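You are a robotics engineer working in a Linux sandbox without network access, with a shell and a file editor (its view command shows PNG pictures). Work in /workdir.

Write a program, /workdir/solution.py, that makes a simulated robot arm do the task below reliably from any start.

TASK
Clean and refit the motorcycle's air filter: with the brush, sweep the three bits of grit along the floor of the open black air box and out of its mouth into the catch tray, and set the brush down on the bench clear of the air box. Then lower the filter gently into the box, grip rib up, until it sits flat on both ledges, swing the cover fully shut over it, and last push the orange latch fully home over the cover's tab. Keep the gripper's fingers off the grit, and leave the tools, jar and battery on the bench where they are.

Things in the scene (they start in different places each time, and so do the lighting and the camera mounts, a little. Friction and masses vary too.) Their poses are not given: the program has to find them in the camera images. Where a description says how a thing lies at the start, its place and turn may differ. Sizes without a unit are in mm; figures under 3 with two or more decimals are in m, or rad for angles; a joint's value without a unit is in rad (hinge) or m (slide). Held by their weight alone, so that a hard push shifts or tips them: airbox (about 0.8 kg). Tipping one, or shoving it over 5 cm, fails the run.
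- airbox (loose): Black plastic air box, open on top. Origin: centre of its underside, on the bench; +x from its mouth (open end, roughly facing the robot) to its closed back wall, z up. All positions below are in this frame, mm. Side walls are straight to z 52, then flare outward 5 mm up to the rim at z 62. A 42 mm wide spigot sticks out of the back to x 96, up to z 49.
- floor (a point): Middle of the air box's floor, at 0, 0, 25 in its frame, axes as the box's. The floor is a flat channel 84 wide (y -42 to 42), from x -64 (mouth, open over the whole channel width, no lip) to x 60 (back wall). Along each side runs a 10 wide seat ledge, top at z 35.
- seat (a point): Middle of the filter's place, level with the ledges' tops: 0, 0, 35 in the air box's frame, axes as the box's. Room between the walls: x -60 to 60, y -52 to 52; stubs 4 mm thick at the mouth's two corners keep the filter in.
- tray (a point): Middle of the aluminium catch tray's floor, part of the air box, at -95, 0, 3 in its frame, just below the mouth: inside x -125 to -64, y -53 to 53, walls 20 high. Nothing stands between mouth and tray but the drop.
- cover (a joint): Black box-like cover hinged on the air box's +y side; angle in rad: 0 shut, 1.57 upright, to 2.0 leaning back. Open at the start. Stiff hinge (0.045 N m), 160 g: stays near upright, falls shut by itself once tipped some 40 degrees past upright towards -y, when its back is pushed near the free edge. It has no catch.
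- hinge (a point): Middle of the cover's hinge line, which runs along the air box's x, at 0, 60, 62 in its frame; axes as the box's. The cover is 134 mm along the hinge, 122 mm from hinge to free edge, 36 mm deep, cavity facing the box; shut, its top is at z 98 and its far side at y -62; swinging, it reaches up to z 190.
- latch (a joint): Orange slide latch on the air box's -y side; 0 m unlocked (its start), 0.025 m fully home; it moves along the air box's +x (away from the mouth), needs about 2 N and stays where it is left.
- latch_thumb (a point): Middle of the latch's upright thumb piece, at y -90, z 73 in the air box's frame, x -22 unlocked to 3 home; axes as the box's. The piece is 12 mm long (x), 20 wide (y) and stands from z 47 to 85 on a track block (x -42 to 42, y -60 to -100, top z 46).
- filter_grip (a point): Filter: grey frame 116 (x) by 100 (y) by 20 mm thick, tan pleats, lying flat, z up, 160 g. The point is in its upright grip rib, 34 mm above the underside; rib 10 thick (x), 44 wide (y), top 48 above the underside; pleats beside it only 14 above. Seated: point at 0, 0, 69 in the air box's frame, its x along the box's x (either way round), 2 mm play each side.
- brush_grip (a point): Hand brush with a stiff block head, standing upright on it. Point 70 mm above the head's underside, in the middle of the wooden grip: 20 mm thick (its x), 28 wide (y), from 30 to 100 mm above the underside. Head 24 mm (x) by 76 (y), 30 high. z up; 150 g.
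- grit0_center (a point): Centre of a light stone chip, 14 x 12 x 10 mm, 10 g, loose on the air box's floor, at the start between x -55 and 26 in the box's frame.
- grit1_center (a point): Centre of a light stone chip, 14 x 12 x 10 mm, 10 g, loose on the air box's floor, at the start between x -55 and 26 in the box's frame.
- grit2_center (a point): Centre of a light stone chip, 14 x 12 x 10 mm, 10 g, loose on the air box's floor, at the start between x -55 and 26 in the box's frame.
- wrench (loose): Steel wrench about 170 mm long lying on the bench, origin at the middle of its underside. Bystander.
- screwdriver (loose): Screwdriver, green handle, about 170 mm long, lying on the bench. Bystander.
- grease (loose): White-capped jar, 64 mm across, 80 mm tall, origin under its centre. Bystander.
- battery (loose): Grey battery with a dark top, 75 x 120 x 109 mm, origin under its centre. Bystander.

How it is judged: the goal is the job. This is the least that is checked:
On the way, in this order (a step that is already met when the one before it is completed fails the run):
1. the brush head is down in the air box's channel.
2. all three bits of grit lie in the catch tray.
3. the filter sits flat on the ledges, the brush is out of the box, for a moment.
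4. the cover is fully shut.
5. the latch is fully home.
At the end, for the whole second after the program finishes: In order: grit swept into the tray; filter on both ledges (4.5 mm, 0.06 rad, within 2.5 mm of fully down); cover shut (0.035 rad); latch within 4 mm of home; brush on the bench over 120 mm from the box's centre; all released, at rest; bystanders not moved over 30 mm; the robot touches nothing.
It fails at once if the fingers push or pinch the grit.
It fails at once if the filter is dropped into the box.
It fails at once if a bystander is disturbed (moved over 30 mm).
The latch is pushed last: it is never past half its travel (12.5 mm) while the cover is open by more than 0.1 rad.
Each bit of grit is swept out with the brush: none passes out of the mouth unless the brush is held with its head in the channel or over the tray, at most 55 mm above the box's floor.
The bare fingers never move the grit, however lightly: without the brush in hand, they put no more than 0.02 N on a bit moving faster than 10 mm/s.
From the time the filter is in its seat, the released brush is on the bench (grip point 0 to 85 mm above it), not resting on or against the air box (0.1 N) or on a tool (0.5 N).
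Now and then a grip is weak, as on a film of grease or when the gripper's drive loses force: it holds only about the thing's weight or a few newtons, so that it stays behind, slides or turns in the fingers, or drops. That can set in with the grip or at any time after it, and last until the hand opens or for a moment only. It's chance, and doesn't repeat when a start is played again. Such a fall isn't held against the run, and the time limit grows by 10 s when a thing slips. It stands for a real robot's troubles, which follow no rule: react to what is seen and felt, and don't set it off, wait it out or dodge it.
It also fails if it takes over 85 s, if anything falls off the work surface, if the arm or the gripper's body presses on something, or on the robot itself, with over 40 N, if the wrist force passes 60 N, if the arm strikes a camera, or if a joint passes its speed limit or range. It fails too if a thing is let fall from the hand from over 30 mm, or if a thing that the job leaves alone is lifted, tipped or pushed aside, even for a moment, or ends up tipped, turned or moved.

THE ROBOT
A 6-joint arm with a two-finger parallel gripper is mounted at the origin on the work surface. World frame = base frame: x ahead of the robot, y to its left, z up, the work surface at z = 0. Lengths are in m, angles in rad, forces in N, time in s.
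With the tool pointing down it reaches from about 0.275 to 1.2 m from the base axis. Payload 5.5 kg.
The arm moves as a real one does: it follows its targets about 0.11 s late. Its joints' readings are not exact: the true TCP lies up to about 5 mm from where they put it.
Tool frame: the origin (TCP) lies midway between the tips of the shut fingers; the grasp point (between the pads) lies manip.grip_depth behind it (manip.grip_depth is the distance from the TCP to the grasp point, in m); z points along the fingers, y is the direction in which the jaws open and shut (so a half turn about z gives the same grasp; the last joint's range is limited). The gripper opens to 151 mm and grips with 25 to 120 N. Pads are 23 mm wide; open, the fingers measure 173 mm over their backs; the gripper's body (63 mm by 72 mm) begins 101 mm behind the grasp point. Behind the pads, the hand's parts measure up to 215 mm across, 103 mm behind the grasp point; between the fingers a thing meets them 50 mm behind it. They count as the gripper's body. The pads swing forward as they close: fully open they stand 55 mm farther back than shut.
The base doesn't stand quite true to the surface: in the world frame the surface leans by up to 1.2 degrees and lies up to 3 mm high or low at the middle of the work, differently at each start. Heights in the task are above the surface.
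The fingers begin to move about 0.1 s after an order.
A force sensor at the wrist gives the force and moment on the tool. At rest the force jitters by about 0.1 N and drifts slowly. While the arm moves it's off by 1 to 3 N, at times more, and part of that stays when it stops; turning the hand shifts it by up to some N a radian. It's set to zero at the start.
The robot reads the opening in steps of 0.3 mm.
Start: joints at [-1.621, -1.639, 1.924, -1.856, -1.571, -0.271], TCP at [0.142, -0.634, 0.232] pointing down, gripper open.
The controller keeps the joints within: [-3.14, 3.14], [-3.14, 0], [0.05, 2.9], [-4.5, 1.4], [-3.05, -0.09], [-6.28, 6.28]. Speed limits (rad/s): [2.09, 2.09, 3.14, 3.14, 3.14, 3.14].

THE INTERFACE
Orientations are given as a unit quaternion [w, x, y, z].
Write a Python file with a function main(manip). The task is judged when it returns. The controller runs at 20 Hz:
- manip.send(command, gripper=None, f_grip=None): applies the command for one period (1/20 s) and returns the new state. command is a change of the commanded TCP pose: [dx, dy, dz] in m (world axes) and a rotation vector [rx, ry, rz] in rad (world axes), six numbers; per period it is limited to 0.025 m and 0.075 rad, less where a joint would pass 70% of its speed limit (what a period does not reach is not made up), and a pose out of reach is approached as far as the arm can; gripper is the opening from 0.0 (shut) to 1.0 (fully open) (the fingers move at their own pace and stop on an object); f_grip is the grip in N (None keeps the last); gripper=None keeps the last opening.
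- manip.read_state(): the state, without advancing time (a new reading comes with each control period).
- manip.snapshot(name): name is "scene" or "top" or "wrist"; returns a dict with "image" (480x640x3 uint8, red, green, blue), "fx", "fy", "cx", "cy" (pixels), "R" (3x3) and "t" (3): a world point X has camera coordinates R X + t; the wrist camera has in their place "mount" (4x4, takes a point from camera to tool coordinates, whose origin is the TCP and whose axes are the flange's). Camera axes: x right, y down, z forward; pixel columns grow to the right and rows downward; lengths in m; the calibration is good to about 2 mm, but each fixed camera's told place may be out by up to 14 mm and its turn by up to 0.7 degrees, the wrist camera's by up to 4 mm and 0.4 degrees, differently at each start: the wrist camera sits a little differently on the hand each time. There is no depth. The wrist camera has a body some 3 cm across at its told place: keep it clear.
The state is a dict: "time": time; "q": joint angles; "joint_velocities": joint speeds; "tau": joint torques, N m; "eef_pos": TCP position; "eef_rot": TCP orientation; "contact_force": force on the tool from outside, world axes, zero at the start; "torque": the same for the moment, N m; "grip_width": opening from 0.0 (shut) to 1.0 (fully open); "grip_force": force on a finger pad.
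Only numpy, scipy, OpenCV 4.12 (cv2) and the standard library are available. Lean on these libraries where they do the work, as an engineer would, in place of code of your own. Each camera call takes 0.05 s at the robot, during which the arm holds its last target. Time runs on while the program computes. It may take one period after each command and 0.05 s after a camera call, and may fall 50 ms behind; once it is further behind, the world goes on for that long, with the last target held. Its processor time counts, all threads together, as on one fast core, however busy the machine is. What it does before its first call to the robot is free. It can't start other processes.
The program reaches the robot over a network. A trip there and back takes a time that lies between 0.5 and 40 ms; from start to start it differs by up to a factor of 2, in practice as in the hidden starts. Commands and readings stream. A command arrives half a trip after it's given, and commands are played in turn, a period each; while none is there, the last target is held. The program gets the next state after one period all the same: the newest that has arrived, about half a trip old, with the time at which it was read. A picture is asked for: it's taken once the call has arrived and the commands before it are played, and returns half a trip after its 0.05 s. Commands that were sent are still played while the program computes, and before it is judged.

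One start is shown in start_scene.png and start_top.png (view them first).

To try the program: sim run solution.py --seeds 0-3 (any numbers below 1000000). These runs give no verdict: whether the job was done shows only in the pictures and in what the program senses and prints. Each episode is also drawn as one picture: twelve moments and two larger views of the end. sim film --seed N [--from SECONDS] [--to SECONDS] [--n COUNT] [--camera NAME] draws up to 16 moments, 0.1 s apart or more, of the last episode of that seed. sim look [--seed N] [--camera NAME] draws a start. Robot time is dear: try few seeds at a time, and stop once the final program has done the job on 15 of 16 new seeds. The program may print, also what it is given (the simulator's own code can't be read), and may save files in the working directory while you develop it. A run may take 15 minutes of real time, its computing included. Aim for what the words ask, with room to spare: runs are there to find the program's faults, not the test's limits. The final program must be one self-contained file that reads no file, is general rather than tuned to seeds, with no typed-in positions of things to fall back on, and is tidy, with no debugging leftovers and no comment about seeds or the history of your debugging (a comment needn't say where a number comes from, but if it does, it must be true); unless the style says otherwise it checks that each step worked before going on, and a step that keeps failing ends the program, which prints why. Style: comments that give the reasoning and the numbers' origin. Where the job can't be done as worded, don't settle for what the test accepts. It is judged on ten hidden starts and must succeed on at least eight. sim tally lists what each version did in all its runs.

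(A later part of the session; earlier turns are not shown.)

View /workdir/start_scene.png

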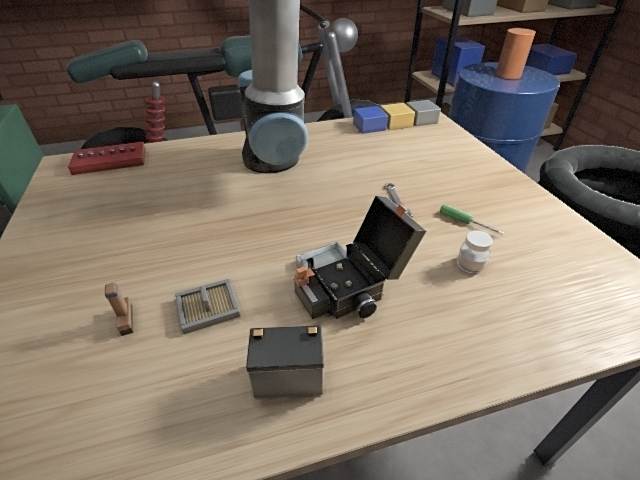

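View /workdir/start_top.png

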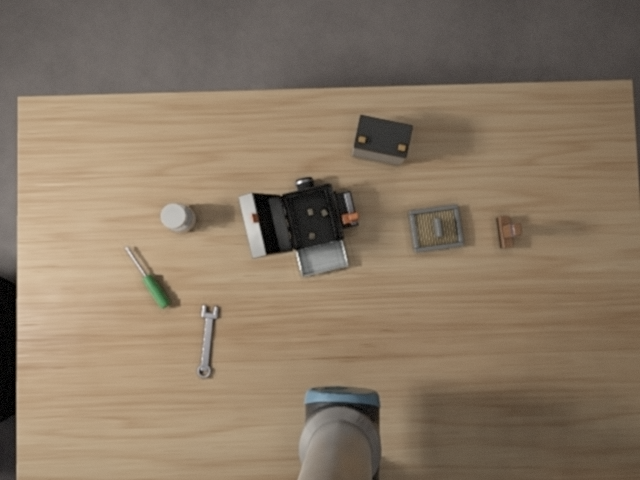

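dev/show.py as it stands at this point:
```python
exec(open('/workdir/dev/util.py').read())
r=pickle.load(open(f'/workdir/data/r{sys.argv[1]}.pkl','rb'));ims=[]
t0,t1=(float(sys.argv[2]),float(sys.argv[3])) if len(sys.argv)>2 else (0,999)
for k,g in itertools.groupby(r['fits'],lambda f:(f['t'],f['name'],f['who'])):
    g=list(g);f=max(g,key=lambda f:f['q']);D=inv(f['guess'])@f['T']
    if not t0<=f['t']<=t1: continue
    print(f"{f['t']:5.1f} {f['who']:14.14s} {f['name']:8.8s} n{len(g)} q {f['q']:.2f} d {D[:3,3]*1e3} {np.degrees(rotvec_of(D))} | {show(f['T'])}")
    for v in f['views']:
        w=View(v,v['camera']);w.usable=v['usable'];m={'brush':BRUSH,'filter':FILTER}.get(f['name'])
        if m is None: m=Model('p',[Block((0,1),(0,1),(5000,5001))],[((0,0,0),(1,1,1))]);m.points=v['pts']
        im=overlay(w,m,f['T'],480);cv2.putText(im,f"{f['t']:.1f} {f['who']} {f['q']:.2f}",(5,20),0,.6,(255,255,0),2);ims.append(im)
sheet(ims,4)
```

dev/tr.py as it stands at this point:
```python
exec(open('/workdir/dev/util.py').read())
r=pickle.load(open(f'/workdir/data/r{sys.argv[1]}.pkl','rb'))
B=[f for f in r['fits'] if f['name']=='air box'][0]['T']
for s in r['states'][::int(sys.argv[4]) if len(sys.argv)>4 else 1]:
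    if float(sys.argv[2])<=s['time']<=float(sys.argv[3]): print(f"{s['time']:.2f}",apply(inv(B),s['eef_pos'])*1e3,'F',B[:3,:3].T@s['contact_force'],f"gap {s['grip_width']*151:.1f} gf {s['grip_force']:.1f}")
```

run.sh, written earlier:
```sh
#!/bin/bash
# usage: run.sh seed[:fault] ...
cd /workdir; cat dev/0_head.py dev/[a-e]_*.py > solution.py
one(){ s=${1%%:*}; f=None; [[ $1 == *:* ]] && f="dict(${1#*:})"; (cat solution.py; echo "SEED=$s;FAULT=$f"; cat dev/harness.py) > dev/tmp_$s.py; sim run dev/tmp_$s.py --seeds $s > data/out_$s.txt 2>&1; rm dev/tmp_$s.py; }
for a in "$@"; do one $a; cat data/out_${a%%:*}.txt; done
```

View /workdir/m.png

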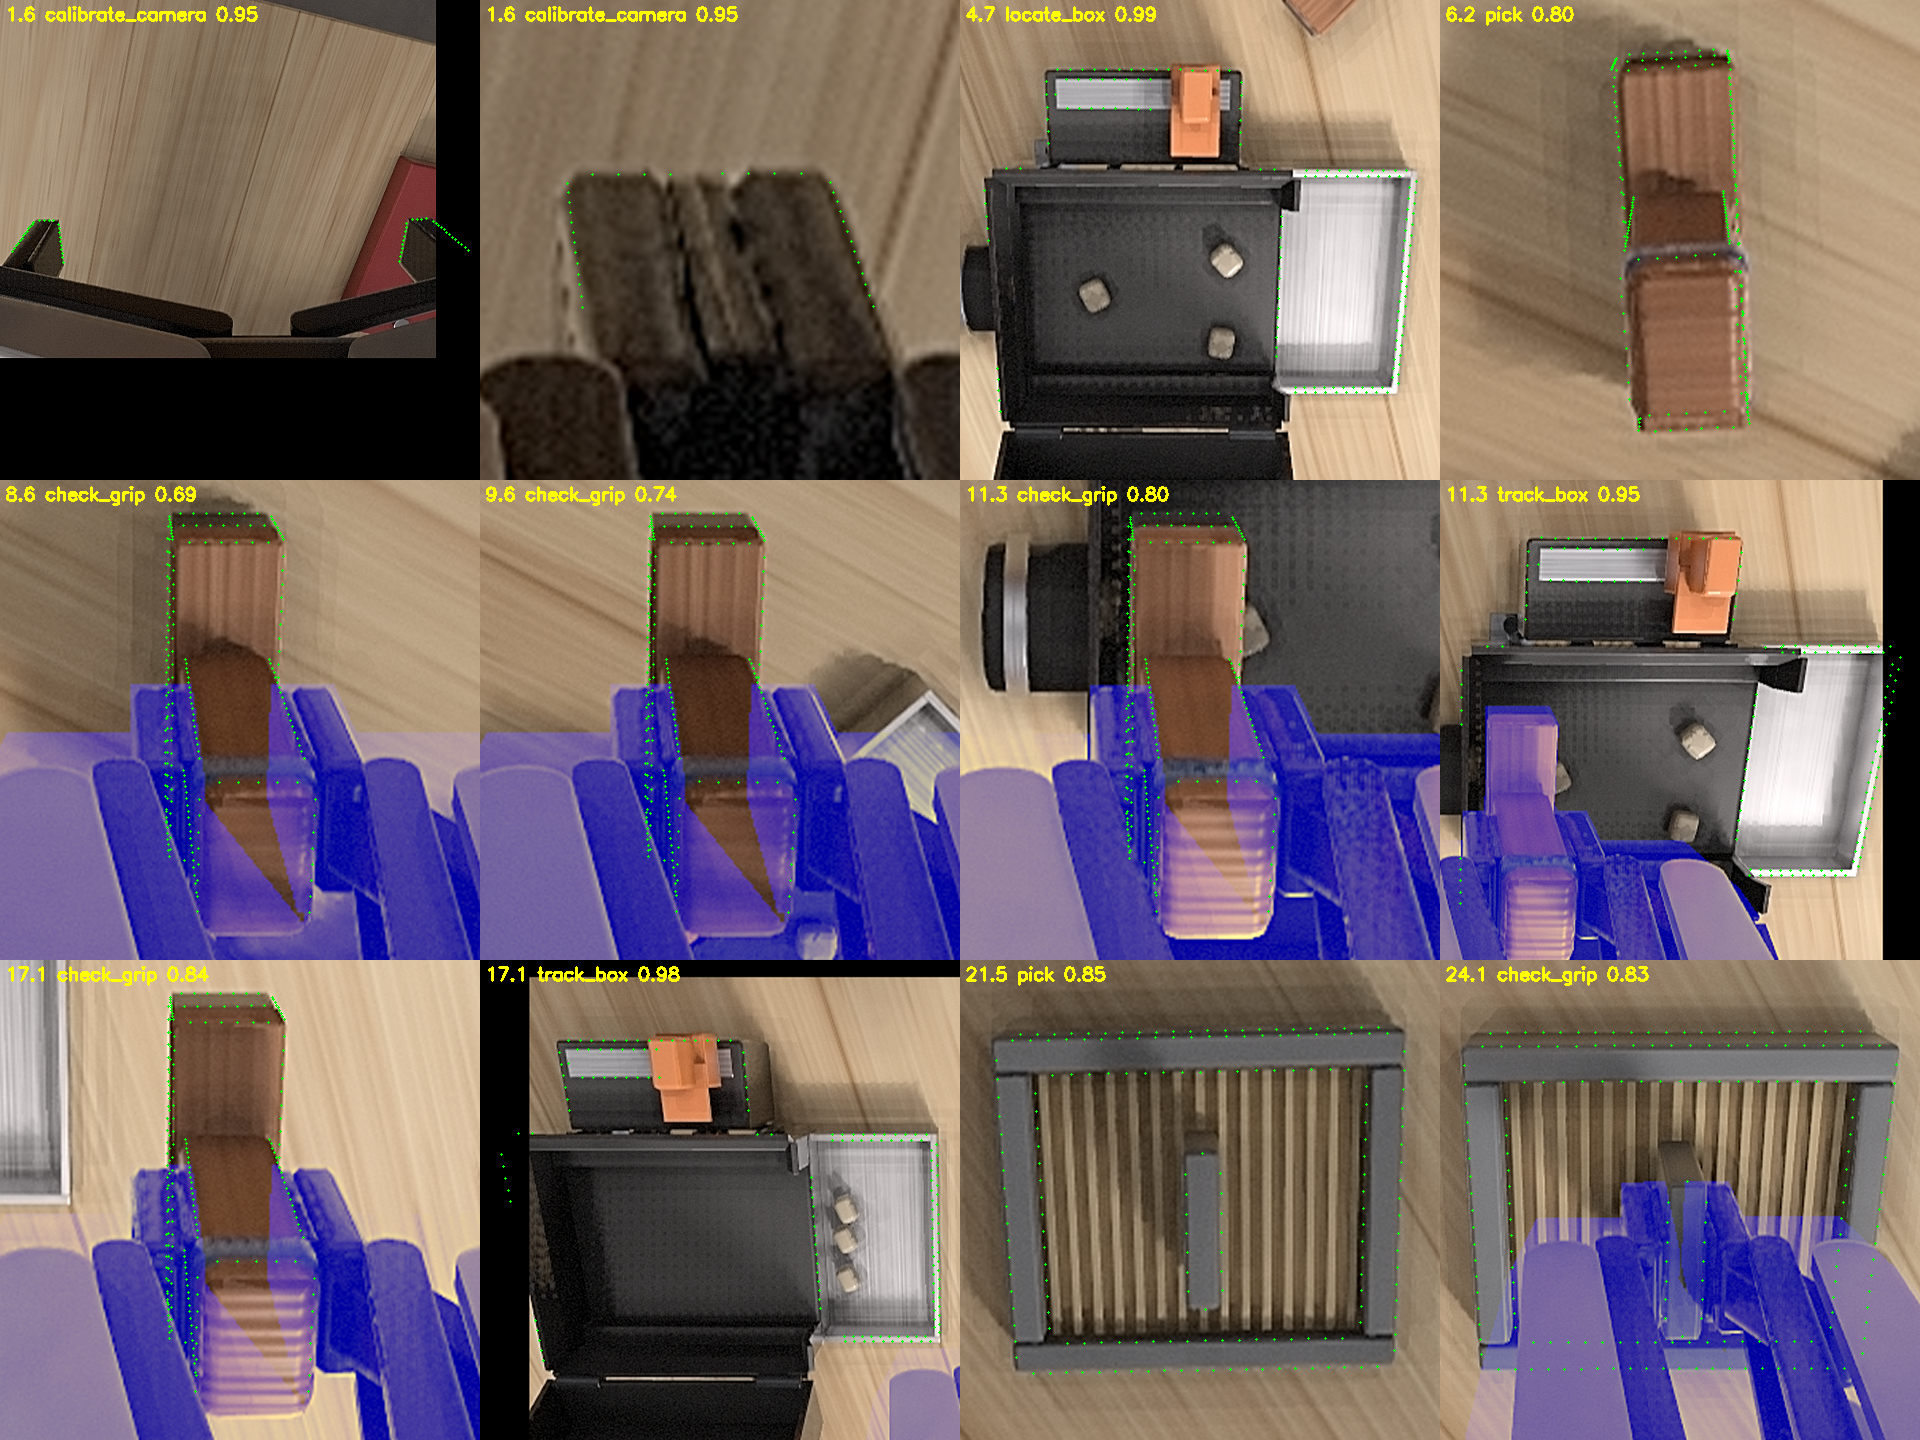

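```bash
cd /workdir; sed -i 's/hand_parts/hand_outline/' dev/d_robot.py; dev/run.sh 1; python3 dev/show.py 1
```

```text
seed 1: ran (69.34 s, 1.06 s of it while the program computed)
  peaks (forces smoothed over 0.04 s; joint_speed as a share of its limit): {'wrist_N': 28.76, 'joint_speed': 0.5}
  printed:
      5.2 s  locate box: done
     20.9 s  sweep grit: done
     25.2 s  park brush: done
     37.8 s  seat filter: done
     40.4 s  shut cover: the cover resists
     42.5 s  shut cover: the cover resists
     44.6 s  shut cover: the cover resists
     46.7 s  shut cover: the cover resists
     57.7 s  shut cover: done
     62.7 s  push latch: the latch stopped at 15 mm
     67.8 s  push latch: done
    end 67.825
seed 1 drawn, picture: /workdir/pics/film_5_1.png
1 run
  1.7 calibrate_came fingerti n4 q 0.96 d [-0.19 -0.55 -2.51] [ 0.04  0.   -0.23] | [-2.69 -3.05 -2.51] yaw -0.23 tilt [ 0.   -0.04]
  5.2 locate_box     air box  n3 q 0.99 d [1.56 1.07 0.3 ] [0.23 0.41 0.17] | [625.55 146.87   0.3 ] yaw 15.06 tilt [ 0.45 -0.11]
  7.3 locate         brush    n1 q 0.84 d [-0.74 -0.23  0.14] [ 0.14 -0.34  4.06] | [ 517.83 -391.92    0.35] yaw -36.63 tilt [ 0.1  -0.01]
 10.7 check_grip     brush    n1 q 0.63 d [-0.9   0.34 -0.44] [1.01 0.09 0.29] | [ 518.3  -391.37  124.72] yaw -36.35 tilt [-0.44 -0.87]
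 13.9 check_grip     brush    n1 q 0.84 d [ 0.39  0.35 -1.89] [-0.24  0.24  0.02] | [666.54 158.09  69.8 ] yaw 15.09 tilt [0.67 0.18]
 13.9 track_box      air box  n1 q 0.93 d [0.11 0.42 0.17] [0.01 0.03 0.09] | [625.55 147.31   0.47] yaw 15.15 tilt [ 0.48 -0.11]
 20.9 check_grip     brush    n1 q 0.82 d [ 0.26 -0.85  4.05] [ 0.47 -0.1   1.02] | [491.96 109.77 130.53] yaw 16.16 tilt [ 0.52 -0.59]
 20.9 track_box      air box  n1 q 0.97 d [-0.39 -1.13 -0.02] [ 0.01  0.01 -0.18] | [625.47 146.11   0.45] yaw 14.97 tilt [ 0.5  -0.12]
 25.2 locate         brush    n1 q 0.85 d [-0.33 -0.46  0.2 ] [0.03 0.11 0.03] | [432.77  93.46   2.21] yaw 13.74 tilt [ 0.61 -0.12]
 26.9 locate         filter   n1 q 0.83 d [-0.24 -0.29 -1.71] [ 0.02  0.21 -0.95] | [ 630.54 -291.36   -2.06] yaw -15.93 tilt [ 0.69 -0.19]
 30.3 check_grip     filter   n1 q 0.75 d [-0.13 -1.19  1.73] [-1.05  0.01 -0.1 ] | [ 631.16 -292.69  126.35] yaw -16.03 tilt [0.99 0.81]
 33.0 check_grip     filter   n1 q 0.95 d [ 0.47  0.28 -0.58] [ 1.67 -0.01  0.01] | [626.17 146.38  71.59] yaw 14.98 tilt [ 0.95 -1.73]
 33.0 track_box      air box  n1 q 0.96 d [0.29 0.87 0.09] [0.01 0.02 0.09] | [625.53 147.03   0.54] yaw 15.07 tilt [ 0.52 -0.12]
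 35.7 check_grip     filter   n1 q 0.94 d [-0.23  0.79 -0.51] [1.06 0.01 0.04] | [625.63 147.58  33.92] yaw 15.11 tilt [ 0.78 -1.13]
 37.8 track_box      air box  n1 q 0.95 d [ 0.08 -0.21  0.04] [ 0.01  0.01 -0.08] | [625.66 146.85   0.58] yaw 14.99 tilt [ 0.53 -0.13]
 37.8 seat_filter    filter   n1 q 0.94 d [-1.03 -0.21  0.95] [0.47 1.79 0.37] | [625.05 146.29  36.53] yaw 15.38 tilt [ 2.38 -0.11]
 51.2 track_box      air box  n2 q 0.94 d [ 1.45 -2.79  0.12] [ 0.    0.01 -1.26] | [630.87 126.67   0.67] yaw 13.74 tilt [ 0.53 -0.13]
 51.2 cover_is_shut  cover    n1 q 0.28 d [ 0.04 -0.01  0.  ] [-2.5   0.    0.01] | [617.25 184.82  62.94] yaw 13.75 tilt [-0.06  2.3 ]
 57.7 track_box      air box  n1 q 0.99 d [ 0.47 -0.03  0.04] [0.   0.   0.19] | [631.34 126.76   0.71] yaw 13.92 tilt [ 0.54 -0.13]
 57.7 cover_is_shut  cover    n1 q 0.86 d [ 0.08  0.03 -0.04] [ 0.2   0.01 -0.  ] | [617.56 184.9   62.94] yaw 13.92 tilt [ 0.59 -0.33]
 62.7 track_box      air box  n2 q 0.94 d [0.87 0.92 0.02] [ 0.    0.   -2.78] | [634.91 128.43   0.73] yaw 19.74 tilt [ 0.54 -0.13]
 62.7 latch_travel   latch    n6 q 0.91 d [-0.09 -0.03 -0.  ] [ 0. -0.  0.] | [658.64  41.29   0.31] yaw 19.74 tilt [ 0.54 -0.13]
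 67.8 track_box      air box  n1 q 0.92 d [ 0.62 -0.    0.04] [0.   0.   0.96] | [635.49 128.63   0.77] yaw 20.70 tilt [ 0.54 -0.13]
 67.8 latch_travel   latch    n6 q 0.69 d [ 0.07  0.11 -0.  ] [-0. -0.  0.] | [670.13  45.63   0.25] yaw 20.70 tilt [ 0.54 -0.13]
```

View /workdir/m.png

```bash
cd /workdir; python3 dev/tr.py 1 39.7 40.7; echo; python3 dev/tr.py 1 48.2 51 ; echo; python3 dev/tr.py 1 52 57 6; echo; python3 dev/tr.py 1 59.3 61.5 2;echo; python3 dev/tr.py 1 65 66.8 2; sim film --seed 1 --from 47.5 --to 54 --n 12
```

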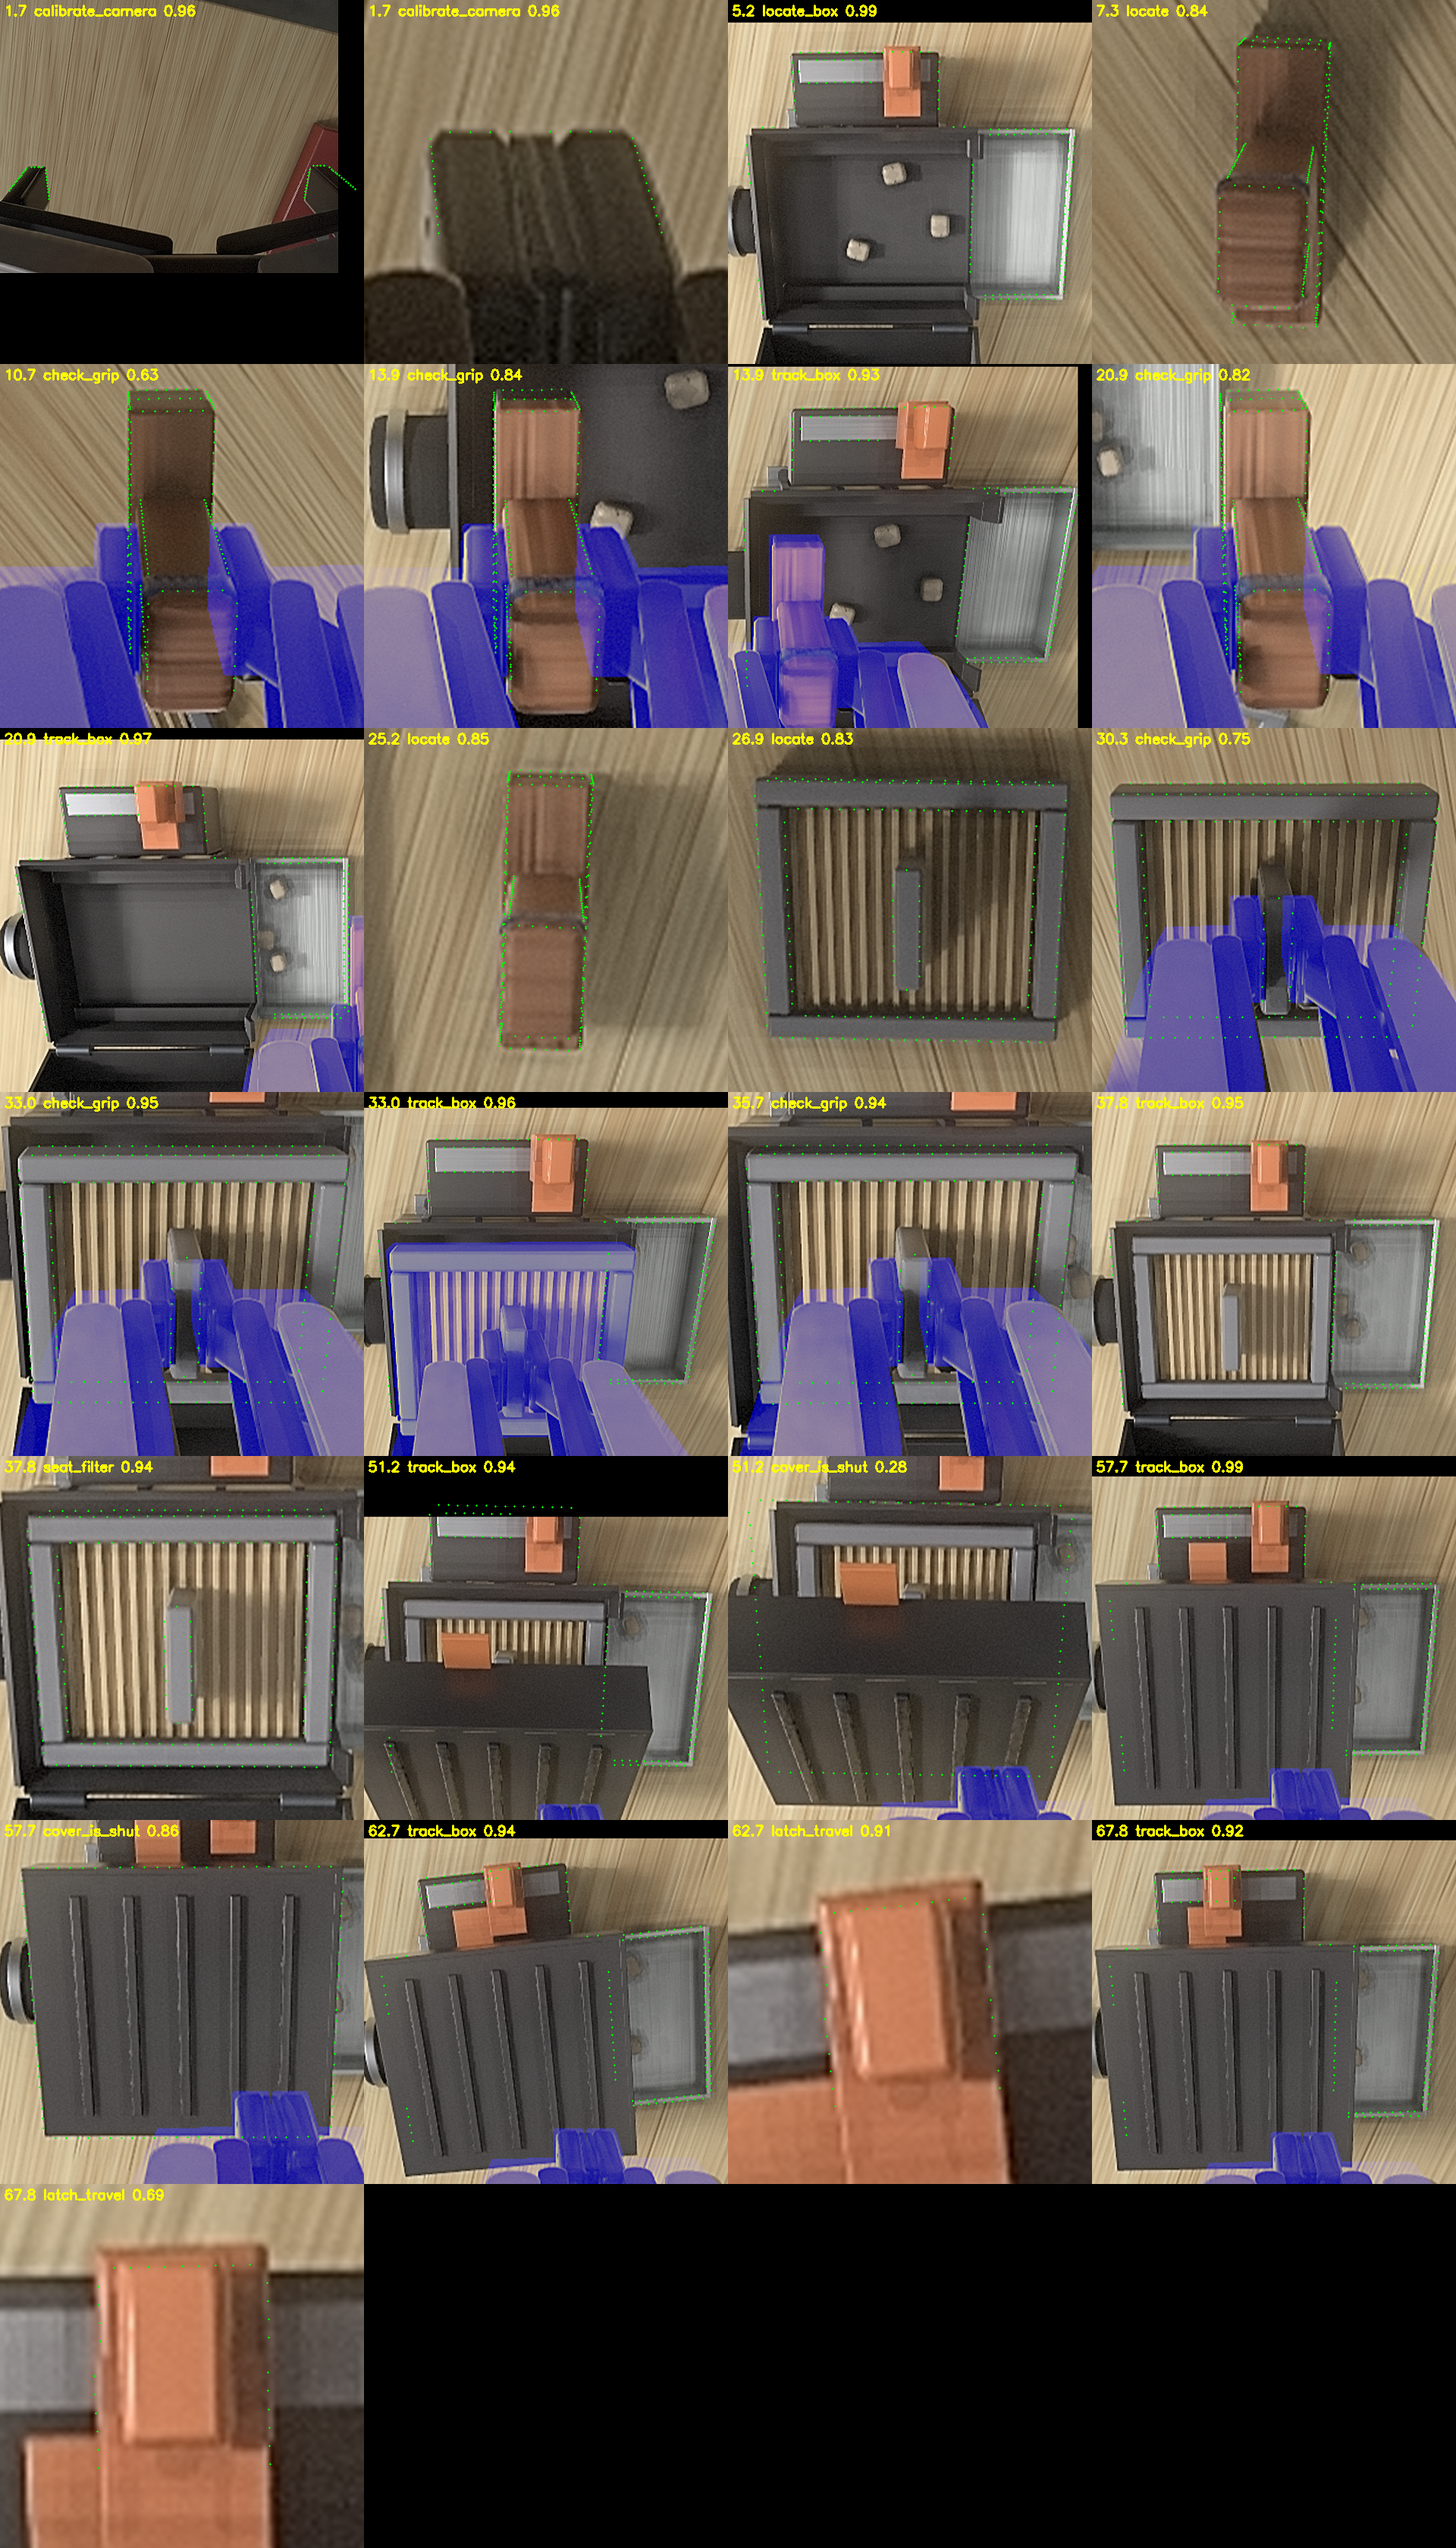

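```text
39.72 [  0.31 169.87 138.27] F [0.15 0.04 0.4 ] gap 0.0 gf 0.0
39.77 [  0.4  169.87 138.32] F [0.15 0.18 0.4 ] gap 0.0 gf 0.0
39.82 [  0.44 169.86 138.34] F [-0.18  0.1   0.45] gap 0.0 gf 0.0
39.87 [  0.38 169.3  138.51] F [-0.39  1.24  0.14] gap -0.0 gf 0.0
39.92 [  0.33 167.34 139.27] F [-0.05  0.33 -0.01] gap 0.0 gf 0.0
39.97 [  0.35 164.4  140.48] F [ 0.19  0.22 -0.16] gap 0.0 gf 0.0
40.02 [  0.41 161.06 141.86] F [-0.05 -0.08 -0.68] gap 0.0 gf 0.0
40.07 [  0.44 157.58 143.26] F [-0.05 -0.29 -0.31] gap 0.0 gf 0.0
40.12 [  0.45 154.08 144.68] F [-0.87  2.67  1.04] gap 0.0 gf 1.1
40.17 [  0.63 150.85 146.28] F [-0.03  5.84  4.78] gap 0.0 gf 2.4
40.22 [  0.76 147.33 147.84] F [0.65 4.72 3.53] gap 0.0 gf 1.9
40.27 [  1.   145.68 148.7 ] F [ 0.4  -2.91  3.1 ] gap 0.0 gf 0.6
40.32 [  0.98 147.99 147.79] F [0.37 0.14 0.37] gap 0.0 gf 0.0
40.37 [  0.69 150.96 146.81] F [-0.11 -0.49 -0.39] gap -0.0 gf 0.1
40.42 [  0.59 154.16 146.4 ] F [ 0.42 -0.39  0.43] gap 0.0 gf 0.0
40.47 [  0.61 157.27 146.31] F [0.15 0.5  0.28] gap 0.0 gf 0.0
40.52 [  0.47 159.4  146.58] F [ 0.14  0.85 -1.28] gap 0.0 gf 0.0
40.57 [  0.2  160.39 148.65] F [-0.29  0.29 -2.97] gap 0.0 gf 0.0
40.62 [ -0.11 160.77 154.15] F [-0.06 -0.37 -3.88] gap 0.0 gf 0.0
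40.67 [ -0.18 160.92 163.49] F [-0.69 -0.73 -3.4 ] gap 0.0 gf 0.0

48.22 [  0.31 167.33 139.27] F [ 0.92  0.64 -0.21] gap 0.0 gf 0.0
48.27 [  0.36 164.4  140.48] F [-0.03 -0.14  0.22] gap 0.0 gf 0.0
48.32 [  0.41 161.07 141.85] F [0.01 0.09 0.25] gap -0.0 gf 0.0
48.37 [  0.44 157.59 143.27] F [ 0.25  0.53 -0.05] gap -0.0 gf 0.0
48.42 [  0.47 154.05 144.69] F [-0.21  0.31  0.09] gap 0.0 gf 0.0
48.47 [  0.46 150.53 146.1 ] F [-0.15  0.08  0.75] gap 0.0 gf 0.0
48.52 [  0.46 147.   147.51] F [0.18 0.35 0.66] gap -0.0 gf 0.0
48.57 [  0.46 143.46 148.92] F [-0.05 -0.69  0.4 ] gap 0.0 gf 0.0
48.62 [  0.46 139.96 150.34] F [-0.39  1.14  0.87] gap 0.0 gf 1.1
48.67 [  0.61 136.73 151.91] F [-0.25  4.89  4.61] gap 0.0 gf 2.5
48.72 [  0.75 133.2  153.49] F [-0.04  3.49  3.41] gap 0.0 gf 1.9
48.77 [  0.75 129.67 154.91] F [0.99 4.36 4.28] gap 0.0 gf 2.1
48.82 [  0.76 126.15 156.35] F [0.21 4.5  4.32] gap 0.0 gf 2.1
48.87 [  0.77 122.6  157.77] F [0.38 3.28 3.86] gap 0.0 gf 1.6
48.92 [  0.7  119.01 159.11] F [0.35 2.79 3.07] gap -0.0 gf 1.4
48.97 [  0.64 115.45 160.46] F [-0.27  2.6   2.25] gap 0.0 gf 1.2
49.02 [  0.65 112.36 161.65] F [-0.06  0.47  2.44] gap 0.0 gf 1.0
49.07 [  0.66 110.81 162.25] F [-0.09  0.64  2.62] gap 0.0 gf 0.9
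49.12 [  0.69 110.23 162.5 ] F [0.24 1.61 2.24] gap 0.0 gf 1.0
49.17 [  0.64 110.05 162.53] F [0.48 1.78 2.08] gap -0.0 gf 0.9
49.22 [  0.63 110.   162.56] F [0.49 1.8  2.31] gap -0.0 gf 1.0
49.27 [  0.62 109.42 162.55] F [0.27 3.36 2.32] gap -0.0 gf 1.0
49.32 [  0.56 107.21 162.44] F [0.17 2.35 2.07] gap -0.0 gf 0.9
49.37 [  0.54 103.93 162.29] F [-0.01  2.03  1.63] gap 0.0 gf 0.8
49.42 [  0.52 100.2  162.12] F [0.23 1.62 1.52] gap 0.0 gf 0.8
49.47 [  0.51  96.3  161.97] F [-0.39  1.48  1.24] gap 0.0 gf 0.7
49.52 [  0.51  92.37 161.82] F [-0.11  0.79  1.56] gap 0.0 gf 0.6
49.57 [  0.49  88.43 161.66] F [0.01 1.53 1.68] gap 0.0 gf 0.6
49.62 [  0.47  84.5  161.5 ] F [-0.78  1.64  1.39] gap 0.0 gf 0.7
49.67 [  0.47  80.58 161.36] F [-0.67  0.69  0.61] gap 0.0 gf 0.7
49.72 [  0.48  76.64 161.23] F [0.2  0.6  1.75] gap 0.0 gf 0.7
49.77 [  0.47  72.72 161.08] F [-0.39  0.71  1.66] gap 0.0 gf 0.7
49.82 [  0.47  68.78 160.94] F [-0.1   1.49  2.07] gap 0.0 gf 0.6
49.87 [  0.46  64.83 160.8 ] F [0.04 1.21 2.09] gap 0.0 gf 0.6
49.92 [  0.45  60.88 160.64] F [-0.1   1.16  1.74] gap 0.0 gf 0.6
49.97 [  0.44  56.96 160.5 ] F [-0.33  1.12  2.22] gap 0.0 gf 0.5
50.02 [  0.43  53.02 160.34] F [-0.02  0.96  1.59] gap 0.0 gf 0.5
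50.07 [  0.41  49.08 160.18] F [0.14 1.03 1.29] gap 0.0 gf 0.5
50.12 [  0.38  45.17 160.02] F [-0.49  0.55  0.83] gap 0.0 gf 0.4
50.17 [  0.34  41.24 159.84] F [0.08 0.59 0.19] gap 0.0 gf 0.2
50.22 [  0.33  37.3  159.66] F [ 0.11  0.56 -0.42] gap 0.0 gf 0.2
50.27 [  0.31  33.38 159.5 ] F [0.28 0.39 0.1 ] gap 0.0 gf 0.2
50.32 [  0.31  29.45 159.35] F [0.18 0.5  0.12] gap 0.0 gf 0.2
50.37 [  0.31  25.51 159.21] F [-0.34  0.36  0.4 ] gap 0.0 gf 0.1
50.42 [  0.31  21.59 159.08] F [0.12 0.01 0.77] gap 0.0 gf 0.1
50.47 [  0.3   17.66 158.92] F [-0.02  0.14  0.89] gap 0.0 gf 0.1
50.52 [  0.29  13.72 158.77] F [-0.04  0.2   0.4 ] gap 0.0 gf 0.1
50.57 [  0.3    9.79 158.64] F [-0.33  0.46  0.68] gap 0.0 gf 0.1
50.62 [  0.29   5.84 158.49] F [0.55 0.   0.63] gap 0.0 gf 0.1
50.67 [ -0.04   2.56 158.6 ] F [ 0.76 -1.62 -0.55] gap -0.0 gf 0.0
50.72 [ -1.45   1.27 160.28] F [ 1.34 -1.03 -1.96] gap -0.0 gf 0.0
50.77 [ -4.67   1.66 164.79] F [ 0.72 -0.96 -2.42] gap -0.0 gf 0.0
50.82 [ -9.45   3.05 172.27] F [ 1.21 -0.35 -1.23] gap -0.0 gf 0.0
50.87 [-15.07   4.92 181.59] F [ 1.27 -0.13  0.55] gap -0.0 gf 0.0
50.92 [-20.54   6.81 190.95] F [0.74 0.45 2.26] gap 0.0 gf 0.0
50.97 [-24.82   8.32 198.55] F [-0.73  0.64  3.47] gap 0.0 gf 0.0

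52.13 [-16.73 -19.45 180.91] F [-0.44 -0.26  0.11] gap 0.0 gf 0.0
52.43 [ -7.81 -39.86 163.88] F [-0.35  0.46  0.37] gap 0.0 gf 0.0
52.73 [ -1.91 -53.39 152.52] F [-0.14 -0.07  0.29] gap 0.0 gf 0.0
53.03 [ -0.73 -55.97 150.31] F [-0.07  0.33  0.62] gap 0.0 gf 0.0
53.33 [ -0.73 -55.96 146.35] F [ 0.07 -0.13  0.56] gap 0.0 gf 0.0
53.63 [ -0.74 -55.95 141.86] F [ 0.06 -0.07  0.36] gap 0.0 gf 0.0
53.93 [ -0.75 -55.95 137.37] F [ 0.12 -0.19  0.46] gap 0.0 gf 0.0
54.23 [ -0.76 -55.97 132.9 ] F [-0.18  0.14  0.8 ] gap 0.0 gf 0.0
54.53 [ -0.75 -55.95 128.42] F [ 0.15 -0.24  0.26] gap 0.0 gf 0.0
54.83 [ -0.76 -55.94 123.94] F [ 0.07 -0.35  0.46] gap 0.0 gf 0.0
55.13 [ -0.77 -55.95 119.47] F [ 0.11 -0.    0.65] gap 0.0 gf 0.0
55.43 [ -0.77 -55.94 114.98] F [-0.06 -0.31  0.88] gap 0.0 gf 0.0
55.73 [ -0.79 -55.93 110.49] F [-0.16 -0.14  0.37] gap 0.0 gf 0.0
56.03 [ -0.79 -55.93 106.01] F [-0.11 -0.03  0.61] gap -0.0 gf 0.0
56.33 [ -0.79 -55.93 101.53] F [-0.03 -0.04  0.39] gap -0.0 gf 0.0
56.63 [ -0.8  -55.93  97.05] F [-0.18 -0.2   0.34] gap 0.0 gf 0.0
56.93 [ -1.08 -55.81 102.78] F [-0.1  -0.21 -1.33] gap 0.0 gf 0.0

59.32 [ -48.27 -112.01   76.52] F [ 0.17 -0.15  0.14] gap 0.0 gf 0.0
59.42 [ -45.38 -112.07   76.5 ] F [-0.12 -0.11  0.23] gap 0.0 gf 0.0
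59.52 [ -42.46 -112.13   76.49] F [0.12 0.05 0.43] gap 0.0 gf 0.0
59.62 [ -39.56 -112.2    76.48] F [-2.2   0.07  1.17] gap -0.0 gf 1.0
59.72 [ -36.77 -112.25   76.44] F [-2.3   0.5   1.91] gap -0.0 gf 1.0
59.82 [ -33.87 -112.3    76.43] F [-2.16  0.36  1.24] gap -0.0 gf 1.0
59.92 [ -30.97 -112.32   76.4 ] F [-1.96 -0.03  1.48] gap -0.0 gf 1.0
60.02 [ -28.08 -112.37   76.38] F [-2.22  0.09  1.24] gap -0.0 gf 1.0
60.12 [ -25.18 -112.42   76.35] F [-2.03  0.35  0.58] gap -0.0 gf 1.0
60.22 [ -22.28 -112.51   76.33] F [-2.22 -0.7   0.49] gap -0.0 gf 0.9
60.32 [ -19.54 -112.59   76.34] F [-0.96 -0.63 -0.16] gap -0.0 gf 0.8
60.42 [ -18.71 -112.59   76.3 ] F [-1.92 -0.48  0.21] gap -0.0 gf 0.9
60.52 [ -18.55 -112.59   76.32] F [-2.38 -0.59  0.4 ] gap -0.0 gf 1.0
60.62 [ -17.98 -112.6    76.31] F [-1.91 -0.38  0.21] gap -0.0 gf 0.9
60.72 [ -17.23 -112.61   76.3 ] F [-1.89 -0.42  0.33] gap -0.0 gf 0.9
60.82 [ -16.42 -112.61   76.3 ] F [-2.14 -0.56  0.08] gap -0.0 gf 0.9
60.92 [ -15.61 -112.64   76.3 ] F [-1.82  0.01 -0.15] gap -0.0 gf 0.9
61.02 [ -14.83 -112.65   76.29] F [-1.85  0.01  0.06] gap -0.0 gf 0.9
61.12 [ -14.03 -112.66   76.29] F [-2.03 -0.22  0.22] gap -0.0 gf 0.9
61.22 [ -13.22 -112.68   76.29] F [-2.22  0.04  0.02] gap -0.0 gf 0.9
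61.32 [ -12.71 -112.68   76.29] F [-1.72 -0.17 -0.02] gap -0.0 gf 0.9
61.42 [ -12.83 -112.78   76.3 ] F [-0.54 -0.05 -0.25] gap -0.0 gf 0.4

65.03 [ -17.49 -114.38   76.5 ] F [-0.25 -0.24  0.39] gap 0.0 gf 0.0
65.12 [ -14.59 -114.14   76.49] F [ 0.04 -0.09  0.24] gap 0.0 gf 0.0
65.22 [ -11.68 -113.9    76.49] F [-0.59 -0.05  0.43] gap -0.0 gf 0.8
65.33 [  -8.91 -113.68   76.46] F [-1.82 -0.01  1.62] gap -0.0 gf 1.0
65.42 [  -6.23 -113.44   76.44] F [-1.39  0.02  1.43] gap -0.0 gf 1.0
65.53 [  -5.38 -113.35   76.41] F [-1.87  0.01  1.52] gap -0.0 gf 1.0
65.62 [  -5.22 -113.34   76.41] F [-1.94  0.03  1.81] gap -0.0 gf 1.0
65.72 [  -4.69 -113.31   76.43] F [-1.81  0.11  1.56] gap -0.0 gf 1.0
65.83 [  -3.98 -113.23   76.42] F [-2.2   0.01  1.31] gap -0.0 gf 1.0
65.92 [  -3.24 -113.17   76.42] F [-2.17 -0.19  1.27] gap -0.0 gf 1.0
66.03 [  -2.49 -113.11   76.41] F [-2.08 -0.26  1.39] gap -0.0 gf 1.0
66.12 [  -1.76 -113.04   76.39] F [-2.36 -0.22  1.28] gap -0.0 gf 1.0
66.22 [  -1.01 -112.98   76.4 ] F [-1.9  -0.27  1.16] gap -0.0 gf 1.0
66.33 [  -0.26 -112.94   76.39] F [-1.92 -0.2   1.2 ] gap -0.0 gf 1.0
66.42 [   0.42 -112.88   76.38] F [-1.62 -0.15  1.07] gap -0.0 gf 1.0
66.53 [   0.65 -112.86   76.37] F [-1.96 -0.49  0.83] gap -0.0 gf 1.0
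66.62 [  -0.51 -113.05   76.47] F [1.   0.21 0.55] gap -0.0 gf 0.0
66.72 [  -5.68 -113.43   76.47] F [-0.32  0.18  0.32] gap 0.0 gf 0.0
picture: /workdir/pics/part_0_1.png
```

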